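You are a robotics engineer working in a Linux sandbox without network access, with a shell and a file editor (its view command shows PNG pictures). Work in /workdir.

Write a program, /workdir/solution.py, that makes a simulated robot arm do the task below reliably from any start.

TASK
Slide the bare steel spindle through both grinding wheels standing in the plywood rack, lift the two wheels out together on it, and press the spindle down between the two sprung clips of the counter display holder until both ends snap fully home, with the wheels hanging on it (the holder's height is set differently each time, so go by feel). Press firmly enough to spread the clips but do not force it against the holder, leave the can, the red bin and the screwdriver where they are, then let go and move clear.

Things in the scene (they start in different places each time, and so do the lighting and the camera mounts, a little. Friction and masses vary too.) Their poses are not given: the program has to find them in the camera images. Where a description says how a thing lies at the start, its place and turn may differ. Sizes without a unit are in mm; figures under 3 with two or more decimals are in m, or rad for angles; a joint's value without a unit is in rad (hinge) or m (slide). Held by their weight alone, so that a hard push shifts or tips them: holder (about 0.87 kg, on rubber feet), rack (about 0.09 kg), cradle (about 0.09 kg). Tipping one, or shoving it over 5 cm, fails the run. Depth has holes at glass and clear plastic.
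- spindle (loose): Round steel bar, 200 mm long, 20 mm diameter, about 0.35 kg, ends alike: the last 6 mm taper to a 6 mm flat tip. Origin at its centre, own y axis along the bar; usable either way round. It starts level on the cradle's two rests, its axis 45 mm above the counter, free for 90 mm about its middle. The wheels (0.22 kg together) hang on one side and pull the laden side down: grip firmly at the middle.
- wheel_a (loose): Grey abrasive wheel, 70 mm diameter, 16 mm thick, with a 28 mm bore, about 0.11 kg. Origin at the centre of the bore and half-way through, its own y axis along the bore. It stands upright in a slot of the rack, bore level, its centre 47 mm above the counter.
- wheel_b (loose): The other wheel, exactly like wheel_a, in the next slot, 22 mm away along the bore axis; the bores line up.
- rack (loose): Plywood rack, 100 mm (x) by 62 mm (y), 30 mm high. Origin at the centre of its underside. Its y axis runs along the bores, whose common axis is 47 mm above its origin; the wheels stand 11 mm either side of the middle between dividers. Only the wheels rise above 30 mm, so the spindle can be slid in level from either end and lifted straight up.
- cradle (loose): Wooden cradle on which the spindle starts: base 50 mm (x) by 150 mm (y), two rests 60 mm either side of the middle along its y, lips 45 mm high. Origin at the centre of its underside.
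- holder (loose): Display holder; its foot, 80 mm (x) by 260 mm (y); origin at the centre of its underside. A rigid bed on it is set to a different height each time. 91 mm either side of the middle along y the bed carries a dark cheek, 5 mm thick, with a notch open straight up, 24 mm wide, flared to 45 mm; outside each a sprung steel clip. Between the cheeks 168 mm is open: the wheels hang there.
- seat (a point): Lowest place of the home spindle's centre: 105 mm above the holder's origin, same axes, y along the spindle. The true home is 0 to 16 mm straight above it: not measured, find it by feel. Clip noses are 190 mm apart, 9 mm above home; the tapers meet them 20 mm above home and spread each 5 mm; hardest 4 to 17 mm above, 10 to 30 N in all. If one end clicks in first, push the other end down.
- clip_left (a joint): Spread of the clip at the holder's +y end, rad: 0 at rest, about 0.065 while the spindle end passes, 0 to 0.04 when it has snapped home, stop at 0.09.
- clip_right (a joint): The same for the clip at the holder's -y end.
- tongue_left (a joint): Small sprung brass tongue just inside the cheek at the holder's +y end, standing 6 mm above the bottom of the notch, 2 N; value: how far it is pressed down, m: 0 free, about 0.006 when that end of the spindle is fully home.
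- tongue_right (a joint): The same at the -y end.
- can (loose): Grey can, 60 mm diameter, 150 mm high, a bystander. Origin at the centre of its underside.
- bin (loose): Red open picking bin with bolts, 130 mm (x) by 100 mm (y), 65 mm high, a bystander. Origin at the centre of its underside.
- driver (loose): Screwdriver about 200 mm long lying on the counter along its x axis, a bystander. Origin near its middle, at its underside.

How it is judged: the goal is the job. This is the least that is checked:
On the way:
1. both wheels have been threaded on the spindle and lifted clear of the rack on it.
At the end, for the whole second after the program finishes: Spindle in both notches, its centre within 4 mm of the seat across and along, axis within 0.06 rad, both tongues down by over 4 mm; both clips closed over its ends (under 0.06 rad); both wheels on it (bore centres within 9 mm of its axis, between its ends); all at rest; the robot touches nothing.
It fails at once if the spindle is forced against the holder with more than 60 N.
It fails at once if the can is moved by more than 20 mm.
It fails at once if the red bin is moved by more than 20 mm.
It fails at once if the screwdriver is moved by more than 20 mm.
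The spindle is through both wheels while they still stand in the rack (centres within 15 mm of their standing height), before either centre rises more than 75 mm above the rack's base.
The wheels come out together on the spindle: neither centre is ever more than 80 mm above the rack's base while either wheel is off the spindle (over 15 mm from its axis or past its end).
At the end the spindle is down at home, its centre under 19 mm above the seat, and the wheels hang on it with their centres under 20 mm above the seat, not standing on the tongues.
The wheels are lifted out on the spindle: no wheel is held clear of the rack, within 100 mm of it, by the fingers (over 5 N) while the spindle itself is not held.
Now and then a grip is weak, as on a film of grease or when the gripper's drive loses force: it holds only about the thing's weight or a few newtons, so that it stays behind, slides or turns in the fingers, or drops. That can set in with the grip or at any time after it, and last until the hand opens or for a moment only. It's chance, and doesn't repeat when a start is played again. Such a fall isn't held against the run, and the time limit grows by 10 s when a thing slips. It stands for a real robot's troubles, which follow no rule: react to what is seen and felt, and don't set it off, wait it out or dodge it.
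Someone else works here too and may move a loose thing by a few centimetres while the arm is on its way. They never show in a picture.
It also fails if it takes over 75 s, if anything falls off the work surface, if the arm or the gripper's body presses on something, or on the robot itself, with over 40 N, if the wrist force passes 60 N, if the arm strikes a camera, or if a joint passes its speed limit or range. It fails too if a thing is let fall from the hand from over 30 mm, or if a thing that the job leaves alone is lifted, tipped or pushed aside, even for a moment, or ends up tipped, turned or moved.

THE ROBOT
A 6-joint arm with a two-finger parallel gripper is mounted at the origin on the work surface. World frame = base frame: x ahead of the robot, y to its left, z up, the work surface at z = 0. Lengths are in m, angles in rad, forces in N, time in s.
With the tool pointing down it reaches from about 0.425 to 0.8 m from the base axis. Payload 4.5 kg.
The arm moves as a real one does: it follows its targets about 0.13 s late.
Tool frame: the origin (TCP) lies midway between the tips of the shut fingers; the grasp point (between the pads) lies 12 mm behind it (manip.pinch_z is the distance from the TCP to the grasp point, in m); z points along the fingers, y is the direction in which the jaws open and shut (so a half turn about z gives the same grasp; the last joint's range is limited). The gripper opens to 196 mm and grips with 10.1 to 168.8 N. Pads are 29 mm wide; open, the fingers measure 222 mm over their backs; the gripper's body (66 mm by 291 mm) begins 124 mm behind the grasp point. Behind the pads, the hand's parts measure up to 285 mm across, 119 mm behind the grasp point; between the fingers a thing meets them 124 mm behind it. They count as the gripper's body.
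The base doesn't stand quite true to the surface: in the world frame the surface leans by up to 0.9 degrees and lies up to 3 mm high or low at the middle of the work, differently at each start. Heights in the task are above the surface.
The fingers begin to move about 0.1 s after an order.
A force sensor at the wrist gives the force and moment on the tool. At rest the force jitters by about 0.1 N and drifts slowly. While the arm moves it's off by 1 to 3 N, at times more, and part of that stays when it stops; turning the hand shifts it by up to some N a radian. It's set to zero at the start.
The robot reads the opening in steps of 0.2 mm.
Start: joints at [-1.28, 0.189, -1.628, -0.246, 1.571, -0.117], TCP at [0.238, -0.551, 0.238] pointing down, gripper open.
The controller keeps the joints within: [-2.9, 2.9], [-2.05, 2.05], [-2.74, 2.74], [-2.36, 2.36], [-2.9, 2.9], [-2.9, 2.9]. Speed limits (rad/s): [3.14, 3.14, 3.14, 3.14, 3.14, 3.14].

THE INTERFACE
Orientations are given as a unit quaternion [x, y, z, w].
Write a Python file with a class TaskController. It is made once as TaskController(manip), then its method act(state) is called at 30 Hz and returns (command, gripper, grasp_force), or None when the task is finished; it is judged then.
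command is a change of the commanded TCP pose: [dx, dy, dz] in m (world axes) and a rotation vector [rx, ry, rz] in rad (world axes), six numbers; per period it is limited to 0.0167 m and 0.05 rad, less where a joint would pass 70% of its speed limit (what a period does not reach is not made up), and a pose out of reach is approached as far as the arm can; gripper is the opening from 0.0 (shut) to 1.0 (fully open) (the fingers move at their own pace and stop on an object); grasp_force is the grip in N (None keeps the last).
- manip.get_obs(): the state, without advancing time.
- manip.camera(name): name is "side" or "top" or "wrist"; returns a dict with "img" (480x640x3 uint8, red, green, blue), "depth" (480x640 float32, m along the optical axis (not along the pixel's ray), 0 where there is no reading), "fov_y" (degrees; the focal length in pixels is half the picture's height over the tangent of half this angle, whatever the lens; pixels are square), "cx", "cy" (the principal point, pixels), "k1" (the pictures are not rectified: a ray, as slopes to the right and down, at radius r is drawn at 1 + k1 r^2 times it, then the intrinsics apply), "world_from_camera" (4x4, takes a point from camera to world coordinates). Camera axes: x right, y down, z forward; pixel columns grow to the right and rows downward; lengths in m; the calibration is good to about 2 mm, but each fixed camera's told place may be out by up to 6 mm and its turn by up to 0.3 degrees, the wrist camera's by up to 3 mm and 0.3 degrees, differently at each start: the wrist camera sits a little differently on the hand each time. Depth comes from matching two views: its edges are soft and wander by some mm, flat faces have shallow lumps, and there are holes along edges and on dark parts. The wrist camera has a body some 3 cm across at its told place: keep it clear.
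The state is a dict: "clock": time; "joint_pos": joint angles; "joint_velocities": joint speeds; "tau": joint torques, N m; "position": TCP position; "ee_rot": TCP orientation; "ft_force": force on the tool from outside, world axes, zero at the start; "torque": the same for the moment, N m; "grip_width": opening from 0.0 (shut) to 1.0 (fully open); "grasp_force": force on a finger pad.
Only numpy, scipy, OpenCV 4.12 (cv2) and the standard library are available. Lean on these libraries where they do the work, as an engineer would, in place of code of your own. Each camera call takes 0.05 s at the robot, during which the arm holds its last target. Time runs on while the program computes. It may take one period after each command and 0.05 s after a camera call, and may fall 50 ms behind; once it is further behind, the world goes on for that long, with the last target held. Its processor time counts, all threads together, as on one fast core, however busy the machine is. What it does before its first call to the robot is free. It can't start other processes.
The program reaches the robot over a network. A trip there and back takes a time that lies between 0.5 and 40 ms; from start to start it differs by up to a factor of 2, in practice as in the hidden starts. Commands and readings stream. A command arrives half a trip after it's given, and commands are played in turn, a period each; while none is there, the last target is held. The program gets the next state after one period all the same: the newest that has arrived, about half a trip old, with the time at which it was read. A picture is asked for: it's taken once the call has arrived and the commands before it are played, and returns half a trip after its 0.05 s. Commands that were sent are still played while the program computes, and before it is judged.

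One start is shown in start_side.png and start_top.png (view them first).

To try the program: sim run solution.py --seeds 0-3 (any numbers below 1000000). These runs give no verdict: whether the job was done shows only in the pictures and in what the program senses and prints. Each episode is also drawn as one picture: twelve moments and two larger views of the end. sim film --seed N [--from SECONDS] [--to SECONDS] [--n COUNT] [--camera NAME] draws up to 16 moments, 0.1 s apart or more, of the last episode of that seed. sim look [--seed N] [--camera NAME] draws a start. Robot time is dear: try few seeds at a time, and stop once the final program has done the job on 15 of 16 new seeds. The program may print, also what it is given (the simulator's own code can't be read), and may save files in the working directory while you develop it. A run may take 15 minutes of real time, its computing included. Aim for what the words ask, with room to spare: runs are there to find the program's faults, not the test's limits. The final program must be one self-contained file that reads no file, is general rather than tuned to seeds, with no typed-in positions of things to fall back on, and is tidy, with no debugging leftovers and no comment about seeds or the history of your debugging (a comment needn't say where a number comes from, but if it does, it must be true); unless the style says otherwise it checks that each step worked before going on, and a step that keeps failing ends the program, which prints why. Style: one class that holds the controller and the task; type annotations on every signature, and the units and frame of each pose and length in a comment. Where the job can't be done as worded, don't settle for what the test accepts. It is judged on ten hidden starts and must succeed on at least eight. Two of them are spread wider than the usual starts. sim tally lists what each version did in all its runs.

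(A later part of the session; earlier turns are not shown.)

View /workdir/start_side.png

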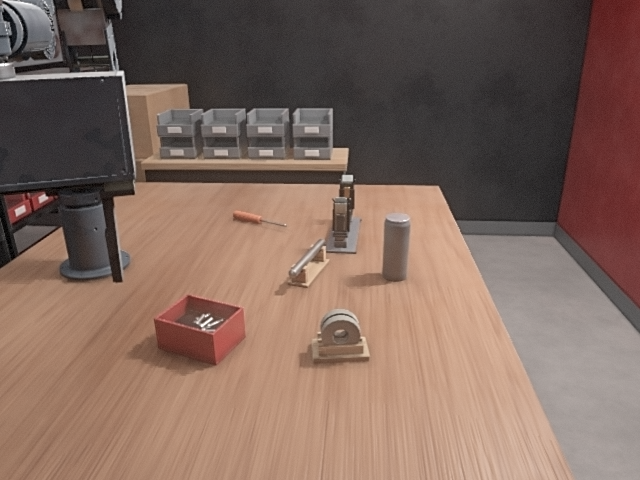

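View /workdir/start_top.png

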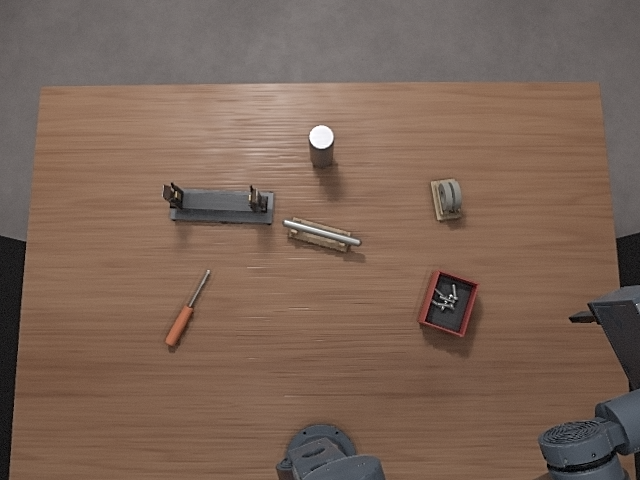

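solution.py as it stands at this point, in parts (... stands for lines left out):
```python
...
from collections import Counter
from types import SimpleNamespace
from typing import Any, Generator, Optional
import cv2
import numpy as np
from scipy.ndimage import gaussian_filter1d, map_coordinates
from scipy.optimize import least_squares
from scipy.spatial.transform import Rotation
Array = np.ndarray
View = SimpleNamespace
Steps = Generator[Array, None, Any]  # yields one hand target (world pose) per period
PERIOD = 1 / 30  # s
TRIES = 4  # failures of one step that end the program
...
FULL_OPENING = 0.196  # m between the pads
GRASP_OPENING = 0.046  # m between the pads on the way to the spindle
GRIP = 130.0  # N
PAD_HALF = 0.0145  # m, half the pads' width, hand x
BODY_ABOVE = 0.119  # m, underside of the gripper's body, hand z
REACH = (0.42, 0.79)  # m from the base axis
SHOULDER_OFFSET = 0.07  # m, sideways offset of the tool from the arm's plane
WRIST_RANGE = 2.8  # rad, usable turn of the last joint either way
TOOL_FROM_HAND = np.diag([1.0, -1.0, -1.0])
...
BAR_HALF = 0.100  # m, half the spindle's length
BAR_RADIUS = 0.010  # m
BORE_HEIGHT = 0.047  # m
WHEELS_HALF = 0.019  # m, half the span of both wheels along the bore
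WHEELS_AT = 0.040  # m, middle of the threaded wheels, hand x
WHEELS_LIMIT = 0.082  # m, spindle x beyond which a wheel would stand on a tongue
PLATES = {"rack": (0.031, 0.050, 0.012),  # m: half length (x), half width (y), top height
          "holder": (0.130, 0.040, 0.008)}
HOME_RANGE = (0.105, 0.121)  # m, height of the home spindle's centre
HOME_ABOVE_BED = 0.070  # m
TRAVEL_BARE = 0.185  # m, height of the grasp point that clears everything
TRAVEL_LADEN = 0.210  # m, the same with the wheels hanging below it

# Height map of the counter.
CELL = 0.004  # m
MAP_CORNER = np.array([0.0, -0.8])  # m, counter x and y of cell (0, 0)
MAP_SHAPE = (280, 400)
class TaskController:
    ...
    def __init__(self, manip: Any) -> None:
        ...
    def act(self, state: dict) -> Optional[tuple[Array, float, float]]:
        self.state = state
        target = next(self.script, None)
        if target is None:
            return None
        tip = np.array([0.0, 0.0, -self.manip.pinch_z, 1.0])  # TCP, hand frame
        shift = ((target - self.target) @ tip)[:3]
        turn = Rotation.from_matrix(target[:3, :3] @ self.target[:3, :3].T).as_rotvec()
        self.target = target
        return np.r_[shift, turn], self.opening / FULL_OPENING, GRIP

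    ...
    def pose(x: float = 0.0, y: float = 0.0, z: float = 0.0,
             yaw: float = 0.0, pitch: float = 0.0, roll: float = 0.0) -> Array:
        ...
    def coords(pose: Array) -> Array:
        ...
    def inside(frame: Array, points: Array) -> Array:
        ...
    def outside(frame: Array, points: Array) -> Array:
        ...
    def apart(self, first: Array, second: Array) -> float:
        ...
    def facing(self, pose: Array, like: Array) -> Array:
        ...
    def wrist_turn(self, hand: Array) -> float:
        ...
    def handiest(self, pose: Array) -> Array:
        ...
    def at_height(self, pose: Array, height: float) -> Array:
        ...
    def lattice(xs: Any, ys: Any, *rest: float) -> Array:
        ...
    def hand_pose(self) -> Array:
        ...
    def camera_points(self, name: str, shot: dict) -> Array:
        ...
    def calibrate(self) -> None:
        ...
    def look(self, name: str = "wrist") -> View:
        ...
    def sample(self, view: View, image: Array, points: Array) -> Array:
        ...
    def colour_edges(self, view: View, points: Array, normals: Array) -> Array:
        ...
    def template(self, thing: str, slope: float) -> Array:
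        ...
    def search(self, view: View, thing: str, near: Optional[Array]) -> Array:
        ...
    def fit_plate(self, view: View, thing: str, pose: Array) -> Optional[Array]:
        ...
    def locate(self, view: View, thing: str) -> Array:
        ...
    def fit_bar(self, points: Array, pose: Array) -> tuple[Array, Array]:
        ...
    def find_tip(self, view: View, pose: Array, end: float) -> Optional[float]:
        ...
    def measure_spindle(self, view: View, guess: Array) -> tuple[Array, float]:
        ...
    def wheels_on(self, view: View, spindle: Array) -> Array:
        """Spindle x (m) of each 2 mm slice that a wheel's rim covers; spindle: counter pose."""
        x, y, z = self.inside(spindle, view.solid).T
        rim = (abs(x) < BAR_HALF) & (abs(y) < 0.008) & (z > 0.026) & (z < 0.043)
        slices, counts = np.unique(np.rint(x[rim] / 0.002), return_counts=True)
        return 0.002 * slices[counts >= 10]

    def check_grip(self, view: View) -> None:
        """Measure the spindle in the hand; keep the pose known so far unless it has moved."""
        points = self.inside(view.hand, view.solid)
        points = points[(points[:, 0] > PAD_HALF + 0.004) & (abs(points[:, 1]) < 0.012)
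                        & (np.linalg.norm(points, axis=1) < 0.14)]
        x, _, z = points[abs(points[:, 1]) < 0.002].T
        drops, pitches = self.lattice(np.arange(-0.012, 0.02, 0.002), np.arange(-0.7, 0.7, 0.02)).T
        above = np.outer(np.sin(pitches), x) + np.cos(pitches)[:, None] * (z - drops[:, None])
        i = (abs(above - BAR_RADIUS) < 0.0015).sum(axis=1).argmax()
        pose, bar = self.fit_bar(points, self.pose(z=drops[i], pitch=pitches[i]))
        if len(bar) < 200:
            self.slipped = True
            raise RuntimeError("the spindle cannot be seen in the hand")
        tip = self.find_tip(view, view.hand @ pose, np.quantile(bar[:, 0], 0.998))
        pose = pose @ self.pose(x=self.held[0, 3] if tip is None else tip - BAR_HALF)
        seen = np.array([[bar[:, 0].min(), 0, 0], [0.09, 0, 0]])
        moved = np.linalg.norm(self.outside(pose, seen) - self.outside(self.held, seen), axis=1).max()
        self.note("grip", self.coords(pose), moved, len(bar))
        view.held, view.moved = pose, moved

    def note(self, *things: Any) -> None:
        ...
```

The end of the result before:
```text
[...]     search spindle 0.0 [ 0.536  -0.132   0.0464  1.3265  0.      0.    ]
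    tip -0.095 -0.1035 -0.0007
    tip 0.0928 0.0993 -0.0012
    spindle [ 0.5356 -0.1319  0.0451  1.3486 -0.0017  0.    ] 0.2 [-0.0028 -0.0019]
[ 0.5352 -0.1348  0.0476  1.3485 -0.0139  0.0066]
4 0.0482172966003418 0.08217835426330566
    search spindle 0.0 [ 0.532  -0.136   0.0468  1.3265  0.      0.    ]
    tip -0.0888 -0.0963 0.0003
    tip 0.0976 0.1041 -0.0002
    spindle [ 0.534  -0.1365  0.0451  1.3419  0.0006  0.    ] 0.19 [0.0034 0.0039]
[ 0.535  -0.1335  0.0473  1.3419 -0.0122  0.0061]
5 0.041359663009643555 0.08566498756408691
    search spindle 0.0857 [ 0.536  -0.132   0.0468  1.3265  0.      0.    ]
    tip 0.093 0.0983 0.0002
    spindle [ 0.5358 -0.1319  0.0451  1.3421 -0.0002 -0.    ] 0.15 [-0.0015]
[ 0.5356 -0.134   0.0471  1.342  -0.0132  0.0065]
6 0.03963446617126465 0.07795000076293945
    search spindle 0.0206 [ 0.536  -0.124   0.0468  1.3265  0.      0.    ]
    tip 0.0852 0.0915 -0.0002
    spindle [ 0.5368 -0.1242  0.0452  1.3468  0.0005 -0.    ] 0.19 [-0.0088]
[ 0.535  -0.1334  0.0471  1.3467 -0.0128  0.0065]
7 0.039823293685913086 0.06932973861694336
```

```bash
cd /workdir; python3 - <<'E'
s=open('solution.py').read()
a=s.index("        view.held, view.moved = pose, moved")
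s=s[:a]+'''        if fresh or moved > 0.0025:
            self.held = pose
        if moved > (0.006 if fresh else 0.0025):
            print(f"The spindle has slipped {1000 * moved:.0f} mm in the fingers.")
            self.slipped = True

    def survey(self, things: tuple[str, ...]) -> None:
        """Find things roughly with the top camera."""
        view = self.look("top")
        for thing in things:
            self.poses[thing] = view.ground @ self.search(view, thing, None)

    def clearance(self, pose: Array, half_x: float, half_y: float, height: float) -> float:
        """Distance (m) from a rectangle about a pose (world) to anything above height (m)."""
        places = np.argwhere(self.obstacles > height) * CELL + MAP_CORNER
        local = self.inside(self.at_height(pose, 0.0), np.c_[places, np.zeros(len(places))])
        gaps = np.maximum(abs(local[:, :2]) - [half_x, half_y], 0)
        return np.hypot(*gaps.T).min(initial=1.0)

    # -------------------------------------------------------------------- motion

    def wait(self, duration: float) -> Steps:
        for _ in range(round(duration / PERIOD)):
            yield self.target

    def mean_force(self, duration: float) -> Steps:
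        """Hold still and return the mean force on the hand (N, world)."""
        forces = []
        for target in self.wait(duration):
            forces.append(self.state["ft_force"])
            yield target
        return np.mean(forces, axis=0)

    def watch_grip(self) -> None:
        if self.held is not None and self.state["grip_width"] * FULL_OPENING < 1.5 * BAR_RADIUS:
            self.held = None
            raise RuntimeError("the spindle has left the fingers")

    def move(self, goal: Array, speed: float = 0.4, limit: float = 18.0) -> Steps:
        """Go straight to a hand pose (world) at up to speed (m/s); stop on a force over limit (N)."""
        start = self.coords(self.target)
        span = self.coords(goal) - start
        length, turn = np.linalg.norm(span[:3]), np.linalg.norm(span[3:])
        duration = max(1.5 * length / speed, np.sqrt(6 * length / 1.4),  # 1.4 m/s^2
                       1.5 * turn / 1.3, np.sqrt(6 * turn / 5.0), 0.1)  # 1.3 rad/s, 5 rad/s^2
        unloaded = self.state["ft_force"]
        for share in np.linspace(0, 1, int(duration / PERIOD) + 2)[1:]:
            self.watch_grip()
            force = np.linalg.norm(self.state["ft_force"] - unloaded)
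            if force > limit:
                stop = self.hand_pose()
                for _ in range(6):
                    yield stop
                raise RuntimeError(f"the hand met {force:.0f} N on its way")
            yield self.pose(*(start + share ** 2 * (3 - 2 * share) * span))

    def arrive(self, goal: Array, speed: float = 0.4, limit: float = 18.0) -> Steps:
        """Move and come to rest at a hand pose (world)."""
        for _ in range(2):
            yield from self.move(goal, speed, limit)
            for tick in range(18):
                self.watch_grip()
                error = self.apart(self.hand_pose(), goal)
                if tick >= 7 and error < 0.0008:
                    break
                yield goal
            if error < 0.003:
                return
            self.target = self.hand_pose()  # the arm did not take up all of the commands
        raise RuntimeError(f"the hand stays {1000 * error:.0f} mm from its goal")

    def hand_for(self, spindle: Array) -> Array:
        """Hand pose (world) that puts the held spindle in a pose (world)."""
        return spindle @ np.linalg.inv(self.held)

    def travel(self, goal: Array) -> Steps:
        """Rise clear of everything, then go to a hand pose (world) that is just as clear."""
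        clear = TRAVEL_LADEN if self.laden else TRAVEL_BARE
        height = self.inside(self.ground, self.target[:3, 3])[2]
        if height < clear - 0.005:
            yield from self.move(self.pose(z=clear - height) @ self.target, 0.3)
        yield from self.arrive(goal)

    def release(self) -> Steps:
        self.held, self.slipped = None, False
        self.opening = GRASP_OPENING
        yield from self.wait(0.5)

    # ---------------------------------------------------------------------- task

    def run(self) -> Steps:
        """Do the step that the state of things calls for, until the job is seen to be done."""
        self.target = self.park = self.hand_pose()
        failures: Counter = Counter()
        while not self.done:
            if len(self.poses) < 3:
                step = self.explore
            elif self.held is None:
                step = self.fetch
            elif self.laden:
                step = self.seat
            else:
                step = self.put_back if self.slipped else self.thread
            try:
                self.note("STEP", step.__name__)
                yield from step()
            except RuntimeError as error:
                print(f"{self.state['clock']:.1f} s, {step.__name__}: {error}.")
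                failures[step.__name__] += 1
                if failures[step.__name__] >= TRIES:
                    print(f"Giving up: {step.__name__} has failed {TRIES} times.")
                    return
                yield from self.wait(0.2)
        print("Done: the spindle is home with both wheels on it.")

    def explore(self) -> Steps:
        """Calibrate the wrist camera and find the three things to work with."""
        self.calibrate()
        self.survey(("rack", "holder", "spindle"))
        yield self.target

    def entered(self, spindle: Array) -> bool:
        """Whether a spindle (world pose) has its +x end in the wheels where the rack stands."""
        rack = self.facing(self.poses["rack"], spindle)
        x, y, z = self.inside(spindle, self.outside(rack, np.array([-WHEELS_HALF, 0, BORE_HEIGHT])))
        return 0 < x < BAR_HALF + 0.003 and np.hypot(y, z) < 0.014

    def in_holder(self, spindle: Array) -> bool:
        """Whether a spindle (world pose) lies in the holder's notches, home or not."""
        holder = self.facing(self.poses["holder"], spindle)
        return self.apart(spindle, holder @ self.pose(z=self.home + 0.01)) < 0.025

    def sight_spindle(self) -> Steps:
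        """Look the free spindle over from above; return its pose (world) and that of its wheels.

        The pose has the wheels, if any, on its +x half; they are given as by wheels_on()."""
        spindle = self.poses["spindle"]
        if not self.laden and not self.entered(spindle):
            spindle = self.handiest(spindle)
        for _ in range(3):
            height = max(self.inside(self.ground, spindle[:3, 3])[2] + 0.15, TRAVEL_BARE + 0.025)
            yield from self.travel(self.at_height(spindle, height) @ self.pose(x=-0.055))
            view = self.look()
            guess = self.search(view, "spindle", np.linalg.inv(view.ground) @ spindle)
            pose, length = self.measure_spindle(view, guess)
            wheels = self.wheels_on(view, pose)
            last, spindle = spindle, view.ground @ pose
            self.poses["spindle"] = spindle
            if len(wheels) > 3 and wheels.mean() < 0:
                spindle = spindle @ self.pose(yaw=np.pi)
            elif length + 0.002 * len(wheels) > 0.145 and self.apart(last, spindle) < 0.06:
                for thing in ("rack", "holder") if len(wheels) > 3 else ():
                    if np.hypot(*(self.poses[thing] - spindle)[:2, 3]) < 0.14:
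                        try:
                            self.locate(view, thing)
                        except RuntimeError as error:
                            print(f"Keeping the {thing}'s last pose: {error}.")
                return spindle, wheels
        raise RuntimeError("the spindle is not in sight")

    def fetch(self) -> Steps:
        """Find the free spindle and, unless it is home already, grip it at the middle."""
        self.opening = GRASP_OPENING
        try:
            spindle, wheels = yield from self.sight_spindle()
        except RuntimeError as error:
            print(f"Surveying the counter again: {error}.")
            yield from self.travel(self.park)
            self.survey(("spindle",))
            spindle, wheels = yield from self.sight_spindle()
        self.laden = len(wheels) >= 11 and not self.entered(spindle)
        if self.laden and self.in_holder(spindle) and self.is_home(spindle, wheels):
            self.done = True
            return
        along = min(0.0, wheels.min() - PAD_HALF - 0.006) if len(wheels) > 3 else 0.0  # m, spindle x
        for _ in range(3):
            grasp = self.grasp_pose(spindle, along)
            yield from self.arrive(grasp @ self.pose(z=0.05))
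            view = self.look()
            last = np.linalg.inv(view.ground) @ spindle
            pose, length = self.measure_spindle(view, last)
            if length < 0.05 or self.apart(pose, last) > 0.004:
                pose, length = self.measure_spindle(view, self.search(view, "spindle", last))
            self.poses["spindle"] = spindle = view.ground @ pose
            if length >= 0.05 and self.apart(pose, last) < 0.004:
                break
        else:
            raise RuntimeError("the spindle does not stay in one place")
        grasp = self.grasp_pose(spindle, along)
        yield from self.arrive(grasp, 0.1, 8.0)
        yield from self.shut()
        self.held = np.linalg.inv(grasp) @ spindle
        if self.entered(spindle) or self.in_holder(spindle):
            self.check_grip(self.look(), fresh=True)
            return
        # Level it about its higher end, or about the wheels, and see that it comes along.
        ends = np.array([[wheels.mean() if self.laden else BAR_HALF, 0, 0], [-BAR_HALF, 0, 0]])
        top = self.inside(self.ground, self.outside(spindle, ends))[:, 2].max()
        yield from self.arrive(self.hand_for(self.at_height(spindle, top + 0.025)), 0.1)
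        self.check_grip(self.look(), fresh=True)

    def grasp_pose(self, spindle: Array, along: float) -> Array:
        """Hand pose (world) at spindle x = along (m) with the fingertips off the counter."""
        grasp = spindle @ self.pose(x=along)
        dip = self.manip.pinch_z + PAD_HALF * abs(spindle[2, 0])  # m, fingertips below the hand
        spare = self.inside(self.ground, grasp[:3, 3])[2] - dip
        return grasp @ self.pose(z=max(0.0, 0.0025 - spare))

    def shut(self) -> Steps:
        """Close the fingers and check that they have stopped on the bar."""
        self.opening = 0.0
        yield from self.wait(0.7)
        width = self.state["grip_width"] * FULL_OPENING
        self.note("shut", width, self.state["grasp_force"])
        if abs(width - 2 * BAR_RADIUS) > 0.004:
            yield from self.release()
            raise RuntimeError(f"the fingers stopped {1000 * width:.0f} mm apart")

    def put_back(self) -> Steps:
        """Lay the bare spindle down where it was picked up, to grip it afresh."""
        place = self.poses["spindle"]
        if self.apart(self.target @ self.held, place) > 0.05:
            yield from self.travel(self.hand_for(self.at_height(place, TRAVEL_BARE)))
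        try:
            yield from self.move(self.hand_for(self.pose(z=0.015) @ place), 0.2, 10.0)
            yield from self.arrive(self.hand_for(self.pose(z=0.001) @ place), 0.03, 6.0)
        finally:
            self.held, self.slipped, self.opening = None, False, GRASP_OPENING
        yield from self.wait(0.5)

    def entry_side(self) -> Array:
        """The rack's pose (world) with x running the way the spindle has most room to go in."""
        def merit(rack: Array) -> float:
            hand = rack @ self.pose(x=-STANDOFF)
            room = min(self.clearance(hand @ self.pose(x=-0.025), 0.08, BAR_RADIUS, 0.028),
                       self.clearance(hand, PAD_HALF, 0.025, 0.028), 0.04)
            reach = np.hypot(*hand[:2, 3])
            excess = max(0.0, reach - REACH[1], REACH[0] - reach,
                         self.wrist_turn(hand) - WRIST_RANGE)
            turn = abs(self.coords(hand)[3] - self.coords(self.target)[3])
            self.note("side", room, reach, excess, turn)
            return room - excess - 0.002 * turn

        return max((self.poses["rack"], self.poses["rack"] @ self.pose(yaw=np.pi)), key=merit)

    def measure_rack(self) -> float:
        """Look at the rack and the held spindle; return how far (m) the rack is from before."""
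        view = self.look()
        self.check_grip(view)
        if self.slipped:
            raise RuntimeError("the grip is weak")
        last = self.poses["rack"]
        return self.apart(self.locate(view, "rack"), last)

    def line_up(self) -> Steps:
        """Bring the spindle's tip in front of the bores, measuring anew at each stop."""
        self.poses["rack"] = self.entry_side()
        yield from self.travel(self.hand_for(self.poses["rack"] @ self.pose(x=-0.09, z=TRAVEL_BARE)))
        self.measure_rack()
        if self.entry_side()[:3, 0] @ self.poses["rack"][:3, 0] < 0:
            raise RuntimeError("there is more room at the rack's other end")
        for height, speed, limit in ((0.11, 0.25, 10.0), (BORE_HEIGHT, 0.1, 6.0)):
            goal = self.pose(x=-STANDOFF, z=height)
            yield from self.arrive(self.hand_for(self.poses["rack"] @ goal), speed, limit)
            if self.measure_rack() > 0.008:
                raise RuntimeError("the rack has been moved")
        yield from self.arrive(self.hand_for(self.poses["rack"] @ goal), speed, limit)

    def thread(self) -> Steps:
        """Slide the spindle through both wheels and lift them out of the rack."""
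        spindle = self.target @ self.held
        if self.entered(spindle):
            self.poses["rack"] = rack = self.facing(self.poses["rack"], spindle)
            level = rack @ self.pose(x=self.inside(rack, spindle[:3, 3])[0], z=BORE_HEIGHT)
            yield from self.arrive(self.hand_for(level), 0.03, 12.0)
        else:
            yield from self.line_up()
        through = self.pose(x=self.held[0, 3] - WHEELS_AT, z=BORE_HEIGHT)
        self.poses["spindle"], rest = self.poses["rack"] @ through, self.poses["spindle"]
        try:
            yield from self.arrive(self.hand_for(self.poses["rack"] @ through), 0.05, 3.5)
            if self.measure_rack() > 0.01:
                raise RuntimeError("the spindle has pushed the rack along")
        except RuntimeError:
            if self.held is not None:
                yield from self.arrive(self.hand_for(
                    self.poses["rack"] @ self.pose(x=-STANDOFF - 0.005, z=BORE_HEIGHT)), 0.06)
                self.poses["spindle"] = rest
            raise
        threaded = self.target
        for lift in (0.014, 0.05):  # m: the wheels' weight taken, then clear of the rack
            yield from self.arrive(self.pose(z=lift) @ threaded, 0.08, 10.0)
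            view = self.look()
            self.check_grip(view)
            if self.slipped and lift < 0.02:
                yield from self.arrive(threaded, 0.04)
                yield from self.release()
                raise RuntimeError("the grip gave way under the wheels")
        wheels = self.wheels_on(view, view.hand @ self.held)
        self.note("wheels", wheels)
        if len(wheels) < 11:
            raise RuntimeError("the wheels have not both come up on the spindle")
        self.laden = True

    def seat(self) -> Steps:
        """Carry the laden spindle over the holder, press it home and let go."""
        if not self.in_holder(self.target @ self.held):
            yield from self.hover()
        holder = self.facing(self.poses["holder"], self.target)
        self.poses["spindle"] = holder @ self.pose(z=self.home)
        try:
            yield from self.press(holder)
        finally:
            self.held, self.slipped, self.opening = None, False, GRASP_OPENING
        yield from self.wait(0.5)

    def hover(self) -> Steps:
        """Measure the holder from beside it, then hold the spindle just over its notches."""
        holder = self.poses["holder"] = self.handiest(self.poses["holder"])
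        views = [holder @ self.pose(x=-0.05, y=side * 0.125, z=TRAVEL_LADEN + 0.02) for side in (-1, 1)]
        beside = min(views, key=lambda pose: abs(np.hypot(*pose[:2, 3]) - 0.58))
        yield from self.travel(self.hand_for(beside))
        view = self.look()
        self.check_grip(view)
        holder = self.locate(view, "holder")
        yield from self.arrive(self.hand_for(holder @ self.pose(z=TRAVEL_LADEN)))
        yield from self.arrive(self.hand_for(holder @ self.pose(z=self.home + 0.055)), 0.15, 8.0)
        view = self.look()
        self.check_grip(view)
        # Only the far end shows from here: it tells of a shift, but little of the turn.
        far_end = np.array([BAR_HALF, 0, 0])
        shift = self.outside(self.locate(view, "holder"), far_end) - self.outside(holder, far_end)
        self.note("shift", shift)
        if np.linalg.norm(shift) > 0.004 or self.apart(self.poses["holder"], holder) > 0.008:
            raise RuntimeError("the holder has been moved")
        self.poses["holder"] = holder = self.pose(*shift) @ holder
        wheels = self.wheels_on(view, view.hand @ self.held)
        self.note("wheels", wheels)
        if len(wheels) < 11 or wheels.max() > WHEELS_LIMIT:
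            raise RuntimeError("the wheels do not both hang between the cheeks")
        yield from self.arrive(self.hand_for(holder @ self.pose(z=self.home + 0.028)), 0.06, 6.0)

    def press(self, holder: Array) -> Steps:
        """Press the spindle down through the clips, yielding sideways, until it bottoms out."""
        unloaded = yield from self.mean_force(0.15)
        start = self.coords(np.linalg.inv(holder) @ self.target @ self.held)
        command = start.copy()  # spindle coordinates, holder frame
        pressed = 0  # periods for which it has stood firm at the bottom
        for _ in range(round(9.0 / PERIOD)):
            self.watch_grip()
            force = (self.state["ft_force"] - unloaded) @ holder[:3, :3]
            height = self.inside(holder, (self.hand_pose() @ self.held)[:3, 3])[2]
            self.note("press", (command[:3] - [0, 0, self.home]) * 1000, (height - self.home) * 1000, force, self.state["torque"] @ holder[:3, :3])
            low = height < self.home + 0.003
            pressed = pressed + 1 if low and force[2] > HOME_FORCE else 0
            if pressed >= 5 or height < self.home - 0.005:
                break
            allowed = HOME_FORCE + 5 if low else CLIP_FORCE
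            fastest = np.interp(command[2] - self.home, [0.002, 0.007], [0.003, 0.011])  # m/s
            command[2] -= PERIOD * np.clip(0.0005 * (allowed - force[2]), -0.01, fastest)
            sideways = force[:2] - np.clip(force[:2], -1.5, 1.5)
            command[:2] += PERIOD * np.clip(0.00015 * sideways, -0.003, 0.003)
            command[3:] = start[3:] * np.clip(
                (command[2] - self.home) / max(start[2] - self.home, 0.001), 0, 1)
            yield self.hand_for(holder @ self.pose(*command))
        else:
            raise RuntimeError("the spindle does not go down through the clips")
        if pressed < 5:
            raise RuntimeError("the spindle slid in the fingers instead of going home")

    def is_home(self, spindle: Array, wheels: Array) -> bool:
        """Whether both ends of a spindle (world pose) are down and its wheels hang free."""
        ends = self.outside(spindle, np.array([[-0.086, 0, 0], [0.086, 0, 0]]))
        _, y, z = self.inside(self.poses["holder"], ends).T
        self.note("home", y, z - self.home, wheels)
        return abs(y).max() < 0.004 and z.max() < self.home + 0.002 and wheels.max() < 0.086

    def note(self, *things: Any) -> None:
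        pass
'''
s=s.replace('''    def check_grip(self, view: View) -> None:
        """Measure the spindle in the hand; keep the pose known so far unless it has moved."""''','''    def check_grip(self, view: View, fresh: bool = False) -> None:
        """Measure the spindle in the hand; take the pose over if it is fresh or has moved."""''')
s=s.replace('''PLATES =''','''STANDOFF = 0.132  # m from the rack's middle back to the spindle's before it goes in
PLATES =''')
s=s.replace('''TRAVEL_BARE =''','''CLIP_FORCE = 40.0  # N, most that is used to spread the clips
HOME_FORCE = 18.0  # N, resistance that counts as the bottom of the notches
TRAVEL_BARE =''',1)
s=s.replace('''        tip = np.array([0.0, 0.0, -self''','''        start = self.coords(self.target)
        span = self.coords(target) - start
        excess = max(1.0, np.linalg.norm(span[:3]) / 0.016, np.linalg.norm(span[3:]) / 0.048)
        target = self.pose(*(start + span / excess))  # within what one period may command
        tip = np.array([0.0, 0.0, -self''')
open('solution.py','w').write(s)
E
cat > dbg_tail.py <<'E'

import pickle, os, time
_Base = TaskController
class TaskController(_Base):
    def __init__(s, m):
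        s.log=[]; s.pics=[]; s.notes=[]
        super().__init__(m)
    def note(s,*a):
        t=f"{s.state['clock']:.2f} "+' '.join(str(x) if isinstance(x,(str,bool)) else np.array2string(np.round(np.asarray(x,float),4),suppress_small=True,max_line_width=300) for x in a)
        s.notes.append(t)
    def look(s,name='wrist'):
        v=super().look(name); s.pics.append((name,s.state,v.shot,s.held,dict(s.poses))); return v
    def act(s,st):
        if not s.log: s.tag=time.strftime('%H%M%S')+'_%d'%os.getpid()
        s.log.append((st,s.target,s.held is not None))
        try:
            HOOK(s,st)
            r=super().act(st)
            r=POST(s,st,r)
        except Exception:
            import traceback; print(traceback.format_exc()); r=None
        if r is None or (st['clock']>73 and not hasattr(s,'sv')):
            s.sv=1
            open(f'data/{s.tag}.txt','w').write('\n'.join(s.notes)+'\n')
            pickle.dump((s.log,s.pics,s.told_mount,s.mount_shift),open(f'data/{s.tag}.pkl','wb')); print('log',s.tag)
        return r
def HOOK(s,st): pass
def POST(s,st,r): return r
E
cat solution.py dbg_tail.py > dbg.py; sim run dbg.py --seeds 0; cat $(ls -t data/*.txt|head -1) | grep -v plate | awk '!/press/ || NR%3==0'
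```

```text
seed 0: stopped at 71.17 s: the program stopped with an error, or used up its computing time (71.17 s, 2.1 s of it while the program computed)
  peaks (forces smoothed over 0.04 s; joint_speed as a share of its limit): {'wrist_N': 15.39, 'joint_speed': 0.39}
  printed:
    Traceback (most recent call last):
      File "/workdir/dbg.py", line 842, in act
        pickle.dump((s.log,s.pics,s.told_mount,s.mount_shift),open(f'data/{s.tag}.pkl','wb')); print('log',s.tag)
        ~~~~~~~~~~~^^^^^^^^^^^^^^^^^^^^^^^^^^^^^^^^^^^^^^^^^^^^^^^^^^^^^^^^^^^^^^^^^^^^^^^^^^
    OSError: [Errno 27] File too large
    The spindle has slipped 4 mm in the fingers.
    37.3 s, fetch: the fingers stopped 1 mm apart.
    Surveying the counter again: the spindle is not in sight.
    49.1 s, fetch: the spindle is not in sight.
    Surveying the counter again: the spindle is not in sight.
    59.9 s, fetch: the spindle is not in sight.
    Surveying the counter again: the spindle is not in sight.
    71.1 s, fetch: the spindle is not in sight.
    Giving up: fetch has failed 4 times.
seed 0 drawn, picture: /workdir/pics/film_3_0.png
1 run
0.00 STEP explore
0.00 search rack 0.0662 [0.644  0.208  0.     1.0472 0.     0.    ]
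0.00 search holder 0.127 [ 0.66   -0.168   0.      1.5359  0.      0.    ]
0.00 search spindle 0.0156 [ 0.54   -0.128   0.0451  1.3265  0.      0.    ]
0.25 STEP fetch
3.02 search spindle 0. [ 0.536  -0.128   0.0464  1.3265  0.      0.    ]
3.02 tip -0.0923 -0.0993 -0.0026
3.02 tip 0.0939 0.0999 0.0004
3.02 spindle [ 0.539  -0.1287  0.0451 -1.798  -0.0011 -0.    ] 0.2 [0.0033 0.0003]
4.50 tip 0.094 0.0995 -0.0002
4.50 spindle [ 0.5383 -0.1304  0.0451 -1.7967 -0.0016 -0.0009] 0.14 [-0.0007]
6.63 shut 0.0186 130.0002
7.27 tip 0.0945 0.0995 0.0006
7.27 grip [ 0.0001  0.0006 -0.0007 -0.0001  0.0002 -0.    ] 0.0009 6146.
7.27 STEP thread
7.27 side 0.0338 0.5855 0. 2.8438
7.27 side 0.04 0.7797 0. 0.2978
10.39 tip 0.0948 0.1 -0.0001
10.39 grip [-0.0001  0.0006 -0.0006 -0.0015  0.0024 -0.    ] 0.0002 6049.
10.39 search rack 0.0929 [0.64  0.204 0.    1.117 0.    0.   ]
10.39 locate rack [ 0.6392  0.2073  0.0043 -2.0124  0.0115 -0.0048] 0.121
10.39 side 0.04 0.7685 0. 0.0819
10.39 side 0.0191 0.5894 0. 3.2235
11.73 tip 0.0949 0.0992 0.0009
11.73 grip [ 0.0001  0.0005 -0.0007  0.0002  0.0014  0.    ] 0.0001 6112.
11.73 locate rack [ 0.6394  0.2076  0.0042 -2.0125  0.0119 -0.0053] 0.121
13.43 tip 0.095 0.0992 0.001
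13.43 grip [ 0.0002  0.0006 -0.0006 -0.003   0.0037 -0.0001] 0.0003 6225.
13.43 locate rack [ 0.6393  0.2071  0.0043 -2.0109  0.0117 -0.0052] 0.121
16.87 tip 0.0954 0.0999 0.0004
16.87 grip [ 0.0002  0.0009  0.0003 -0.0054  0.014  -0.0002] 0.0005 3252.
16.87 locate rack [ 0.6389  0.2068  0.0046 -2.0141  0.0124 -0.0047] 0.121
17.48 tip 0.0952 0.1 0.0003
17.48 grip [ 0.0002  0.0006  0.0002 -0.0005  0.0143 -0.    ] 0.0004 3311.
18.48 tip 0.0953 0.0998 0.0004
18.48 grip [ 0.0002  0.0008  0.0007 -0.0028  0.0237 -0.0001] 0.0007 3301.
18.48 wheels [0.022 0.024 0.026 0.028 0.03  0.032 0.034 0.036 0.044 0.046 0.048 0.05  0.052 0.054 0.056 0.058]
18.48 STEP seat
20.97 tip 0.0952 0.1002 0.
20.97 grip [0.0001 0.0004 0.0006 0.0006 0.0191 0.    ] 0.0006 3212.
20.97 search holder 0.0889 [ 0.66   -0.164   0.      1.6057  0.      0.    ]
20.97 locate holder [ 0.6587 -0.1645  0.0018 -1.5426  0.0157  0.0052] 0.1187
23.50 tip 0.0952 0.1057 -0.0015
23.50 grip [0.0042 0.0005 0.0003 0.0013 0.0184 0.    ] 0.0042 3217.
23.50 locate holder [ 0.6581 -0.1652  0.0016 -1.5443  0.0155  0.0051] 0.1187
23.50 shift [-0.0008 -0.0007 -0.0002]
23.50 wheels [0.016 0.018 0.02  0.022 0.024 0.026 0.028 0.03  0.032 0.038 0.04  0.042 0.044 0.046 0.048 0.05  0.052 0.054]
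25.10 press [-0. -0. 28.] 28.6237 [ 0.1481 -0.0882 -0.0023] [ 0.0183 -0.0001 -0.0071]
25.20 press [-0.  -0.  26.9] 28.4958 [ 0.2038 -0.0571  0.4229] [-0.0157 -0.003   0.0023]
25.30 press [-0.  -0.  25.8] 27.786 [ 0.7374 -0.0741  0.7222] [-0.0231 -0.097   0.0098]
25.40 press [-0.  -0.  24.7] 26.8221 [ 1.1747 -0.0631  1.2094] [-0.0091 -0.2041 -0.0008]
25.50 press [-0.  -0.  23.6] 25.7988 [1.706  0.0979 1.81  ] [-0.0059 -0.3007 -0.0005]
25.60 press [ 0.0074 -0.     22.5   ] 24.8122 [2.569  0.0932 2.4572] [-0.0153 -0.4145  0.002 ]
25.70 press [ 0.0249 -0.     21.4   ] 23.6675 [ 3.0911 -0.1376  3.4498] [-0.0152 -0.5125  0.0107]
25.80 press [ 0.0502 -0.     20.3   ] 22.6394 [ 3.7151 -0.2027  4.1477] [-0.0215 -0.6445  0.0067]
25.90 press [ 0.0871 -0.     19.2   ] 21.6503 [ 4.3116 -0.0716  5.0825] [-0.0162 -0.7591  0.0006]
26.00 press [ 0.1341 -0.     18.1   ] 20.681 [ 5.0607 -0.1229  5.9723] [-0.0267 -0.866   0.0049]
26.10 press [ 0.1911 -0.     17.    ] 19.7015 [ 5.6621 -0.1112  6.8946] [-0.0559 -0.9654  0.0191]
26.20 press [ 0.2559 -0.     15.9   ] 18.8188 [ 6.2739 -0.3273  7.1384] [-0.0689 -1.04    0.0201]
26.30 press [ 0.3273 -0.     14.8   ] 17.9753 [ 6.059  -0.3673  8.3841] [-0.1266 -1.026   0.0135]
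26.40 press [ 0.3966 -0.     13.7   ] 17.2385 [ 6.034  -0.5369 10.0157] [-0.1805 -0.9667  0.0177]
26.50 press [ 0.4633 -0.     12.6   ] 16.4324 [ 5.6466 -0.7526 11.3233] [-0.1993 -0.9248  0.0332]
26.60 press [ 0.5272 -0.     11.5   ] 15.3422 [5.6974 0.0046 9.751 ] [ 0.066  -0.7559 -0.0394]
26.70 press [ 0.593   0.0043 10.4   ] 13.2097 [5.5954 0.6287 3.1222] [ 0.1982 -1.4609 -0.0352]
26.80 press [0.6595 0.0043 9.3   ] 11.4514 [6.0673 0.1446 2.4411] [ 0.0577 -1.5852 -0.0132]
26.90 press [0.7274 0.0043 8.2   ] 10.1107 [5.776  0.0813 1.4767] [ 0.0585 -1.5309 -0.0038]
27.00 press [0.7739 0.0043 7.1   ] 8.1994 [ 2.5357  0.2477 -2.2843] [ 0.1522 -1.0004 -0.0325]
27.10 press [0.7952 0.0043 6.0472] 6.8721 [ 2.8981 -0.023  -2.7185] [-0.0744 -1.0895  0.0213]
27.20 press [0.8161 0.0043 5.1493] 5.9504 [ 2.8548 -0.5335 -3.0642] [-0.1139 -1.0525  0.027 ]
27.30 press [0.8344 0.0043 4.3875] 5.2261 [ 2.641  -0.3501 -3.4922] [-0.1475 -1.0008  0.015 ]
27.40 press [0.8504 0.0043 3.7413] 4.7122 [ 2.4869 -0.373  -3.2551] [-0.1472 -0.9123  0.0159]
27.50 press [0.8635 0.0043 3.193 ] 4.2213 [ 2.1349 -0.3289 -2.6837] [-0.1202 -0.8699  0.011 ]
27.60 press [0.8729 0.0043 2.7278] 3.8106 [ 2.0501 -0.3893 -2.4558] [-0.1341 -0.7769  0.0218]
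27.70 press [0.8795 0.0043 2.3332] 3.3854 [ 1.9052 -0.2704 -2.4266] [-0.0946 -0.7028 -0.0024]
27.80 press [0.8836 0.0043 1.9984] 2.9938 [ 1.6105 -0.2782 -2.0214] [-0.1055 -0.6326  0.0014]
27.90 press [0.8848 0.0043 1.6984] 2.6822 [ 1.6048 -0.2957 -1.7837] [-0.0958 -0.5858  0.0073]
28.00 press [0.8857 0.0043 1.3984] 2.4154 [ 1.3638 -0.2939 -1.4298] [-0.092  -0.5364 -0.0069]
28.10 press [0.8857 0.0043 1.0984] 2.1484 [ 1.3132 -0.2954 -0.9388] [-0.1152 -0.5023  0.0164]
28.20 press [0.8857 0.0043 0.7984] 1.9514 [ 1.2465 -0.7957 -0.0085] [-0.2105 -0.434   0.0365]
28.30 press [0.8857 0.0043 0.4984] 1.7742 [ 1.1257 -1.018   1.2327] [-0.2852 -0.3614  0.0458]
28.40 press [0.8857 0.0043 0.1984] 1.5488 [ 1.2059 -1.257   2.3797] [-0.3545 -0.2747  0.064 ]
28.50 press [ 0.8857  0.0043 -0.1016] 1.2633 [ 1.3254 -1.4739  3.4902] [-0.4189 -0.1972  0.081 ]
28.60 press [ 0.8857  0.004  -0.4016] 1.0646 [ 1.1989 -1.5432  4.6622] [-0.4828 -0.1106  0.1012]
28.70 press [ 0.8857  0.0019 -0.7016] 0.8142 [ 1.2705 -1.9029  6.3392] [-0.5863 -0.0445  0.129 ]
28.80 press [ 0.8857 -0.0086 -1.0016] 0.7374 [ 0.4178 -2.5739  9.2202] [-0.7713  0.1877  0.1208]
28.90 press [ 0.8857 -0.0278 -1.3016] 0.6876 [-0.0797 -3.2036 11.8843] [-0.9356  0.3265  0.1146]
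29.00 press [ 0.8857 -0.0528 -1.6016] 0.6307 [-0.4955 -3.1951 13.253 ] [-0.9797  0.4221  0.1286]
29.10 press [ 0.8857 -0.0801 -1.9016] 0.5605 [-0.8388 -3.5387 14.4579] [-1.0301  0.5212  0.1113]
29.20 press [ 0.8857 -0.1119 -2.2016] 0.5357 [-0.8331 -3.8722 15.7653] [-1.1153  0.5702  0.1196]
29.30 press [ 0.8857 -0.1494 -2.5016] 0.5153 [-1.0974 -4.167  16.9414] [-1.2042  0.5997  0.1241]
29.40 press [ 0.8857 -0.1906 -2.7779] 0.4713 [-1.2041 -4.4231 18.2592] [-1.2553  0.6425  0.1071]
29.50 press [ 0.8857 -0.2345 -2.9955] 0.5198 [-1.5414 -4.6011 19.3308] [-1.3087  0.6868  0.1228]
30.03 STEP fetch
31.60 search spindle 0.2053 [ 0.664  -0.092   0.1183  1.4661  0.      0.    ]
31.60 spindle [ 0.6583 -0.0914  0.1185 -1.5486 -0.0012  0.    ] 0.13 []
32.59 search spindle 0.2157 [ 0.652  -0.084   0.1191  1.6755  0.      0.    ]
32.59 spindle [ 0.6575 -0.0834  0.1186 -1.5356  0.0001 -0.    ] 0.13 []
33.18 search spindle 0.1891 [ 0.656  -0.14    0.1194  1.6057 -0.0898  0.    ]
33.18 spindle [ 0.6593 -0.1398  0.1186 -1.5435  0.0021 -0.0004] 0.13 []
33.18 locate holder [ 0.6582 -0.1636  0.0006 -1.5409  0.0155  0.004 ] 0.1188
34.68 spindle [ 0.6591 -0.1398  0.1186 -1.5395  0.0011 -0.0003] 0.12 []
36.81 shut 0.0005 0.
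37.51 STEP fetch
38.94 search spindle 0.2115 [ 0.664  -0.084   0.1181  1.4661  0.      0.    ]
38.94 spindle [ 0.6574 -0.0833  0.1186 -1.5349 -0.0022  0.    ] 0.13 []
39.85 search spindle 0.1842 [ 0.656  -0.128   0.1201  1.5359 -0.0898  0.    ]
39.85 spindle [ 0.659  -0.128   0.1186 -1.5462  0.0023  0.0055] 0.13 []
40.77 search spindle 0.1917 [ 0.664  -0.068   0.1235  1.4661  0.      0.    ]
40.77 spindle [ 0.6576 -0.0674  0.1185 -1.5456 -0.0009  0.0002] 0.12 []
43.90 search spindle 0.09 [0.404  0.268  0.0134 0.2094 0.0898 0.    ]
47.70 search spindle 0.0784 [0.4    0.272  0.0157 0.2094 0.0898 0.    ]
47.70 tip -0.0944 -0.0997 -0.0006
47.70 tip 0.0989 0.0949 0.
47.70 spindle [0.3987 0.2772 0.0137 0.2502 0.0403 0.0043] 0.1 [ 0.001  -0.0051]
48.65 search spindle 0.0857 [0.4    0.272  0.0163 0.2094 0.0898 0.    ]
48.65 tip -0.0937 -0.0997 -0.0004
48.65 tip 0.0972 0.0932 -0.0012
48.65 spindle [0.3989 0.2762 0.0145 0.2383 0.0276 0.0045] 0.11 [ 0.0008 -0.0081]
49.14 search spindle 0.0945 [0.4    0.276  0.0153 0.1396 0.0898 0.    ]
49.14 tip -0.0945 -0.0995 0.0004
49.14 tip 0.0959 0.0919 0.0002
49.14 spindle [ 0.4008  0.2702  0.0147  0.1152  0.0247 -0.0035] 0.1 [ 0.0001 -0.0079]
49.49 STEP fetch
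50.12 search spindle 0.0805 [0.4    0.276  0.0154 0.1396 0.0898 0.    ]
50.12 tip -0.0937 -0.099 0.0007
50.12 tip 0.0974 0.0934 -0.0012
50.12 spindle [ 0.4007  0.2706  0.0145  0.1159  0.0297 -0.0034] 0.1 [ 0.0003 -0.0077]
50.60 search spindle 0.0832 [0.4    0.276  0.0145 0.1396 0.0898 0.    ]
50.60 tip -0.0934 -0.0989 0.0008
50.60 tip 0.0979 0.0939 -0.0018
50.60 spindle [ 0.4008  0.2707  0.0145  0.1146  0.0285 -0.0034] 0.1 [ 0.0002 -0.0079]
51.03 search spindle 0.0592 [0.4    0.272  0.0151 0.2094 0.0898 0.    ]
51.03 tip -0.094 -0.0988 0.0002
51.03 tip 0.0981 0.0941 -0.0017
51.03 spindle [0.3988 0.2771 0.0144 0.2477 0.029  0.0045] 0.11 [ 0.001  -0.0077]
54.48 search spindle 0.1282 [0.4    0.268  0.0116 0.2094 0.0898 0.    ]
58.30 search spindle 0.0967 [0.404  0.272  0.0089 0.2094 0.0898 0.    ]
58.30 tip -0.0989 -0.1034 0.0006
58.30 tip 0.0938 0.0898 -0.0015
58.30 spindle [ 0.4049  0.2706  0.014   0.1098  0.0327 -0.0095] 0.1 [-0.004  -0.0116]
58.96 search spindle 0.0753 [0.4    0.272  0.016  0.2094 0.0898 0.    ]
58.96 tip -0.0936 -0.0978 0.001
58.96 tip 0.0966 0.0926 -0.0012
58.96 spindle [0.3989 0.2763 0.0144 0.2314 0.027  0.004 ] 0.11 [ 0.0012 -0.0085]
59.89 search spindle 0.0635 [0.4    0.272  0.0154 0.2094 0.0898 0.    ]
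59.89 tip -0.0939 -0.0991 0.
59.89 tip 0.0928 0.0888 0.0001
59.89 spindle [0.3991 0.2762 0.0147 0.239  0.0257 0.0049] 0.11 [ 0.0009 -0.0111]
60.16 STEP fetch
60.52 search spindle 0.0589 [0.404  0.272  0.0097 0.2094 0.0898 0.    ]
60.52 tip -0.0989 -0.1034 0.0006
60.52 tip 0.0928 0.0888 -0.0005
60.52 spindle [0.4048 0.2714 0.0145 0.1205 0.0275 0.0021] 0.1 [-0.0041 -0.0117]
61.40 search spindle 0.0605 [0.4    0.272  0.0155 0.2094 0.0898 0.    ]
61.40 tip -0.0939 -0.0987 0.0003
61.40 tip 0.098 0.094 0.0001
61.40 spindle [0.3991 0.276  0.0146 0.2326 0.0274 0.004 ] 0.11 [ 0.001  -0.0059]
62.46 search spindle 0.0603 [0.4    0.276  0.0149 0.1396 0.0898 0.    ]
62.46 tip -0.0943 -0.0998 0.0004
62.46 tip 0.0986 0.0946 0.0024
62.46 spindle [ 0.401   0.27    0.0147  0.113   0.0252 -0.0038] 0.1 [-0.0002 -0.003 ]
65.86 search spindle 0.0904 [0.404  0.272  0.0131 0.1396 0.0898 0.    ]
69.62 search spindle 0.0741 [0.4    0.272  0.0154 0.2094 0.0898 0.    ]
69.62 tip -0.093 -0.0993 0.0004
69.62 tip 0.0954 0.0914 0.0009
69.62 spindle [0.4006 0.2706 0.0145 0.1216 0.0295 0.0011] 0.1 [ 0.0004 -0.0077]
70.24 search spindle 0.0649 [0.4    0.272  0.0152 0.2094 0.0898 0.    ]
70.24 tip -0.0939 -0.0989 0.0003
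70.24 tip 0.099 0.095 0.0009
70.24 spindle [0.399  0.2769 0.0146 0.2414 0.0244 0.0044] 0.11 [ 0.0008 -0.0041]
71.10 search spindle 0.0555 [0.4    0.276  0.0142 0.1396 0.0898 0.    ]
71.10 tip -0.0936 -0.0998 0.0003
71.10 tip 0.0964 0.0924 -0.0004
71.10 spindle [ 0.401   0.2701  0.0146  0.1164  0.0259 -0.0034] 0.1 [-0.0001 -0.0079]
```

View /workdir/pics/film_3_0.png

```bash
cd /workdir; ls -la data; sim film --seed 0 --from 13 --to 37 --n 16 --camera wrist
```

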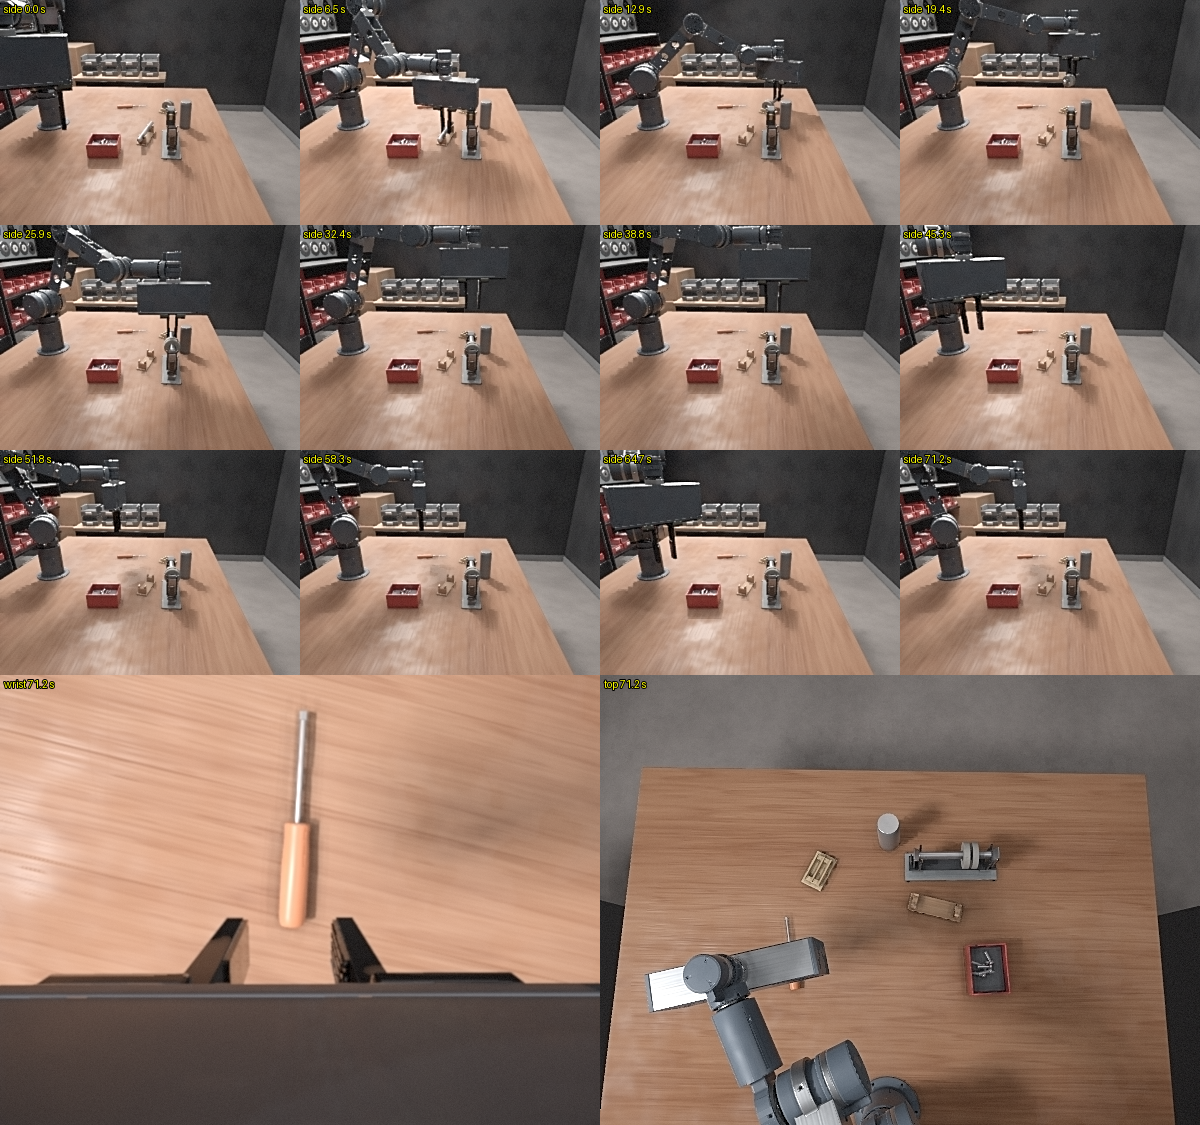

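```text
total 101584
drwxr-xr-x 2 agent agent     4096 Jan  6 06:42 .
drwxr-xr-x 4 agent agent     4096 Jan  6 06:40 ..
-rw-r--r-- 1 agent agent 67108864 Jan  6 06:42 064050_3105.pkl
-rw-r--r-- 1 agent agent    22505 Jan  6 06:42 064050_3105.txt
-rw-r--r-- 1 agent agent 30422600 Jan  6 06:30 p1.pkl
-rw-r--r-- 1 agent agent  6452986 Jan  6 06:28 s0.pkl
picture: /workdir/pics/part_0_0.png
```

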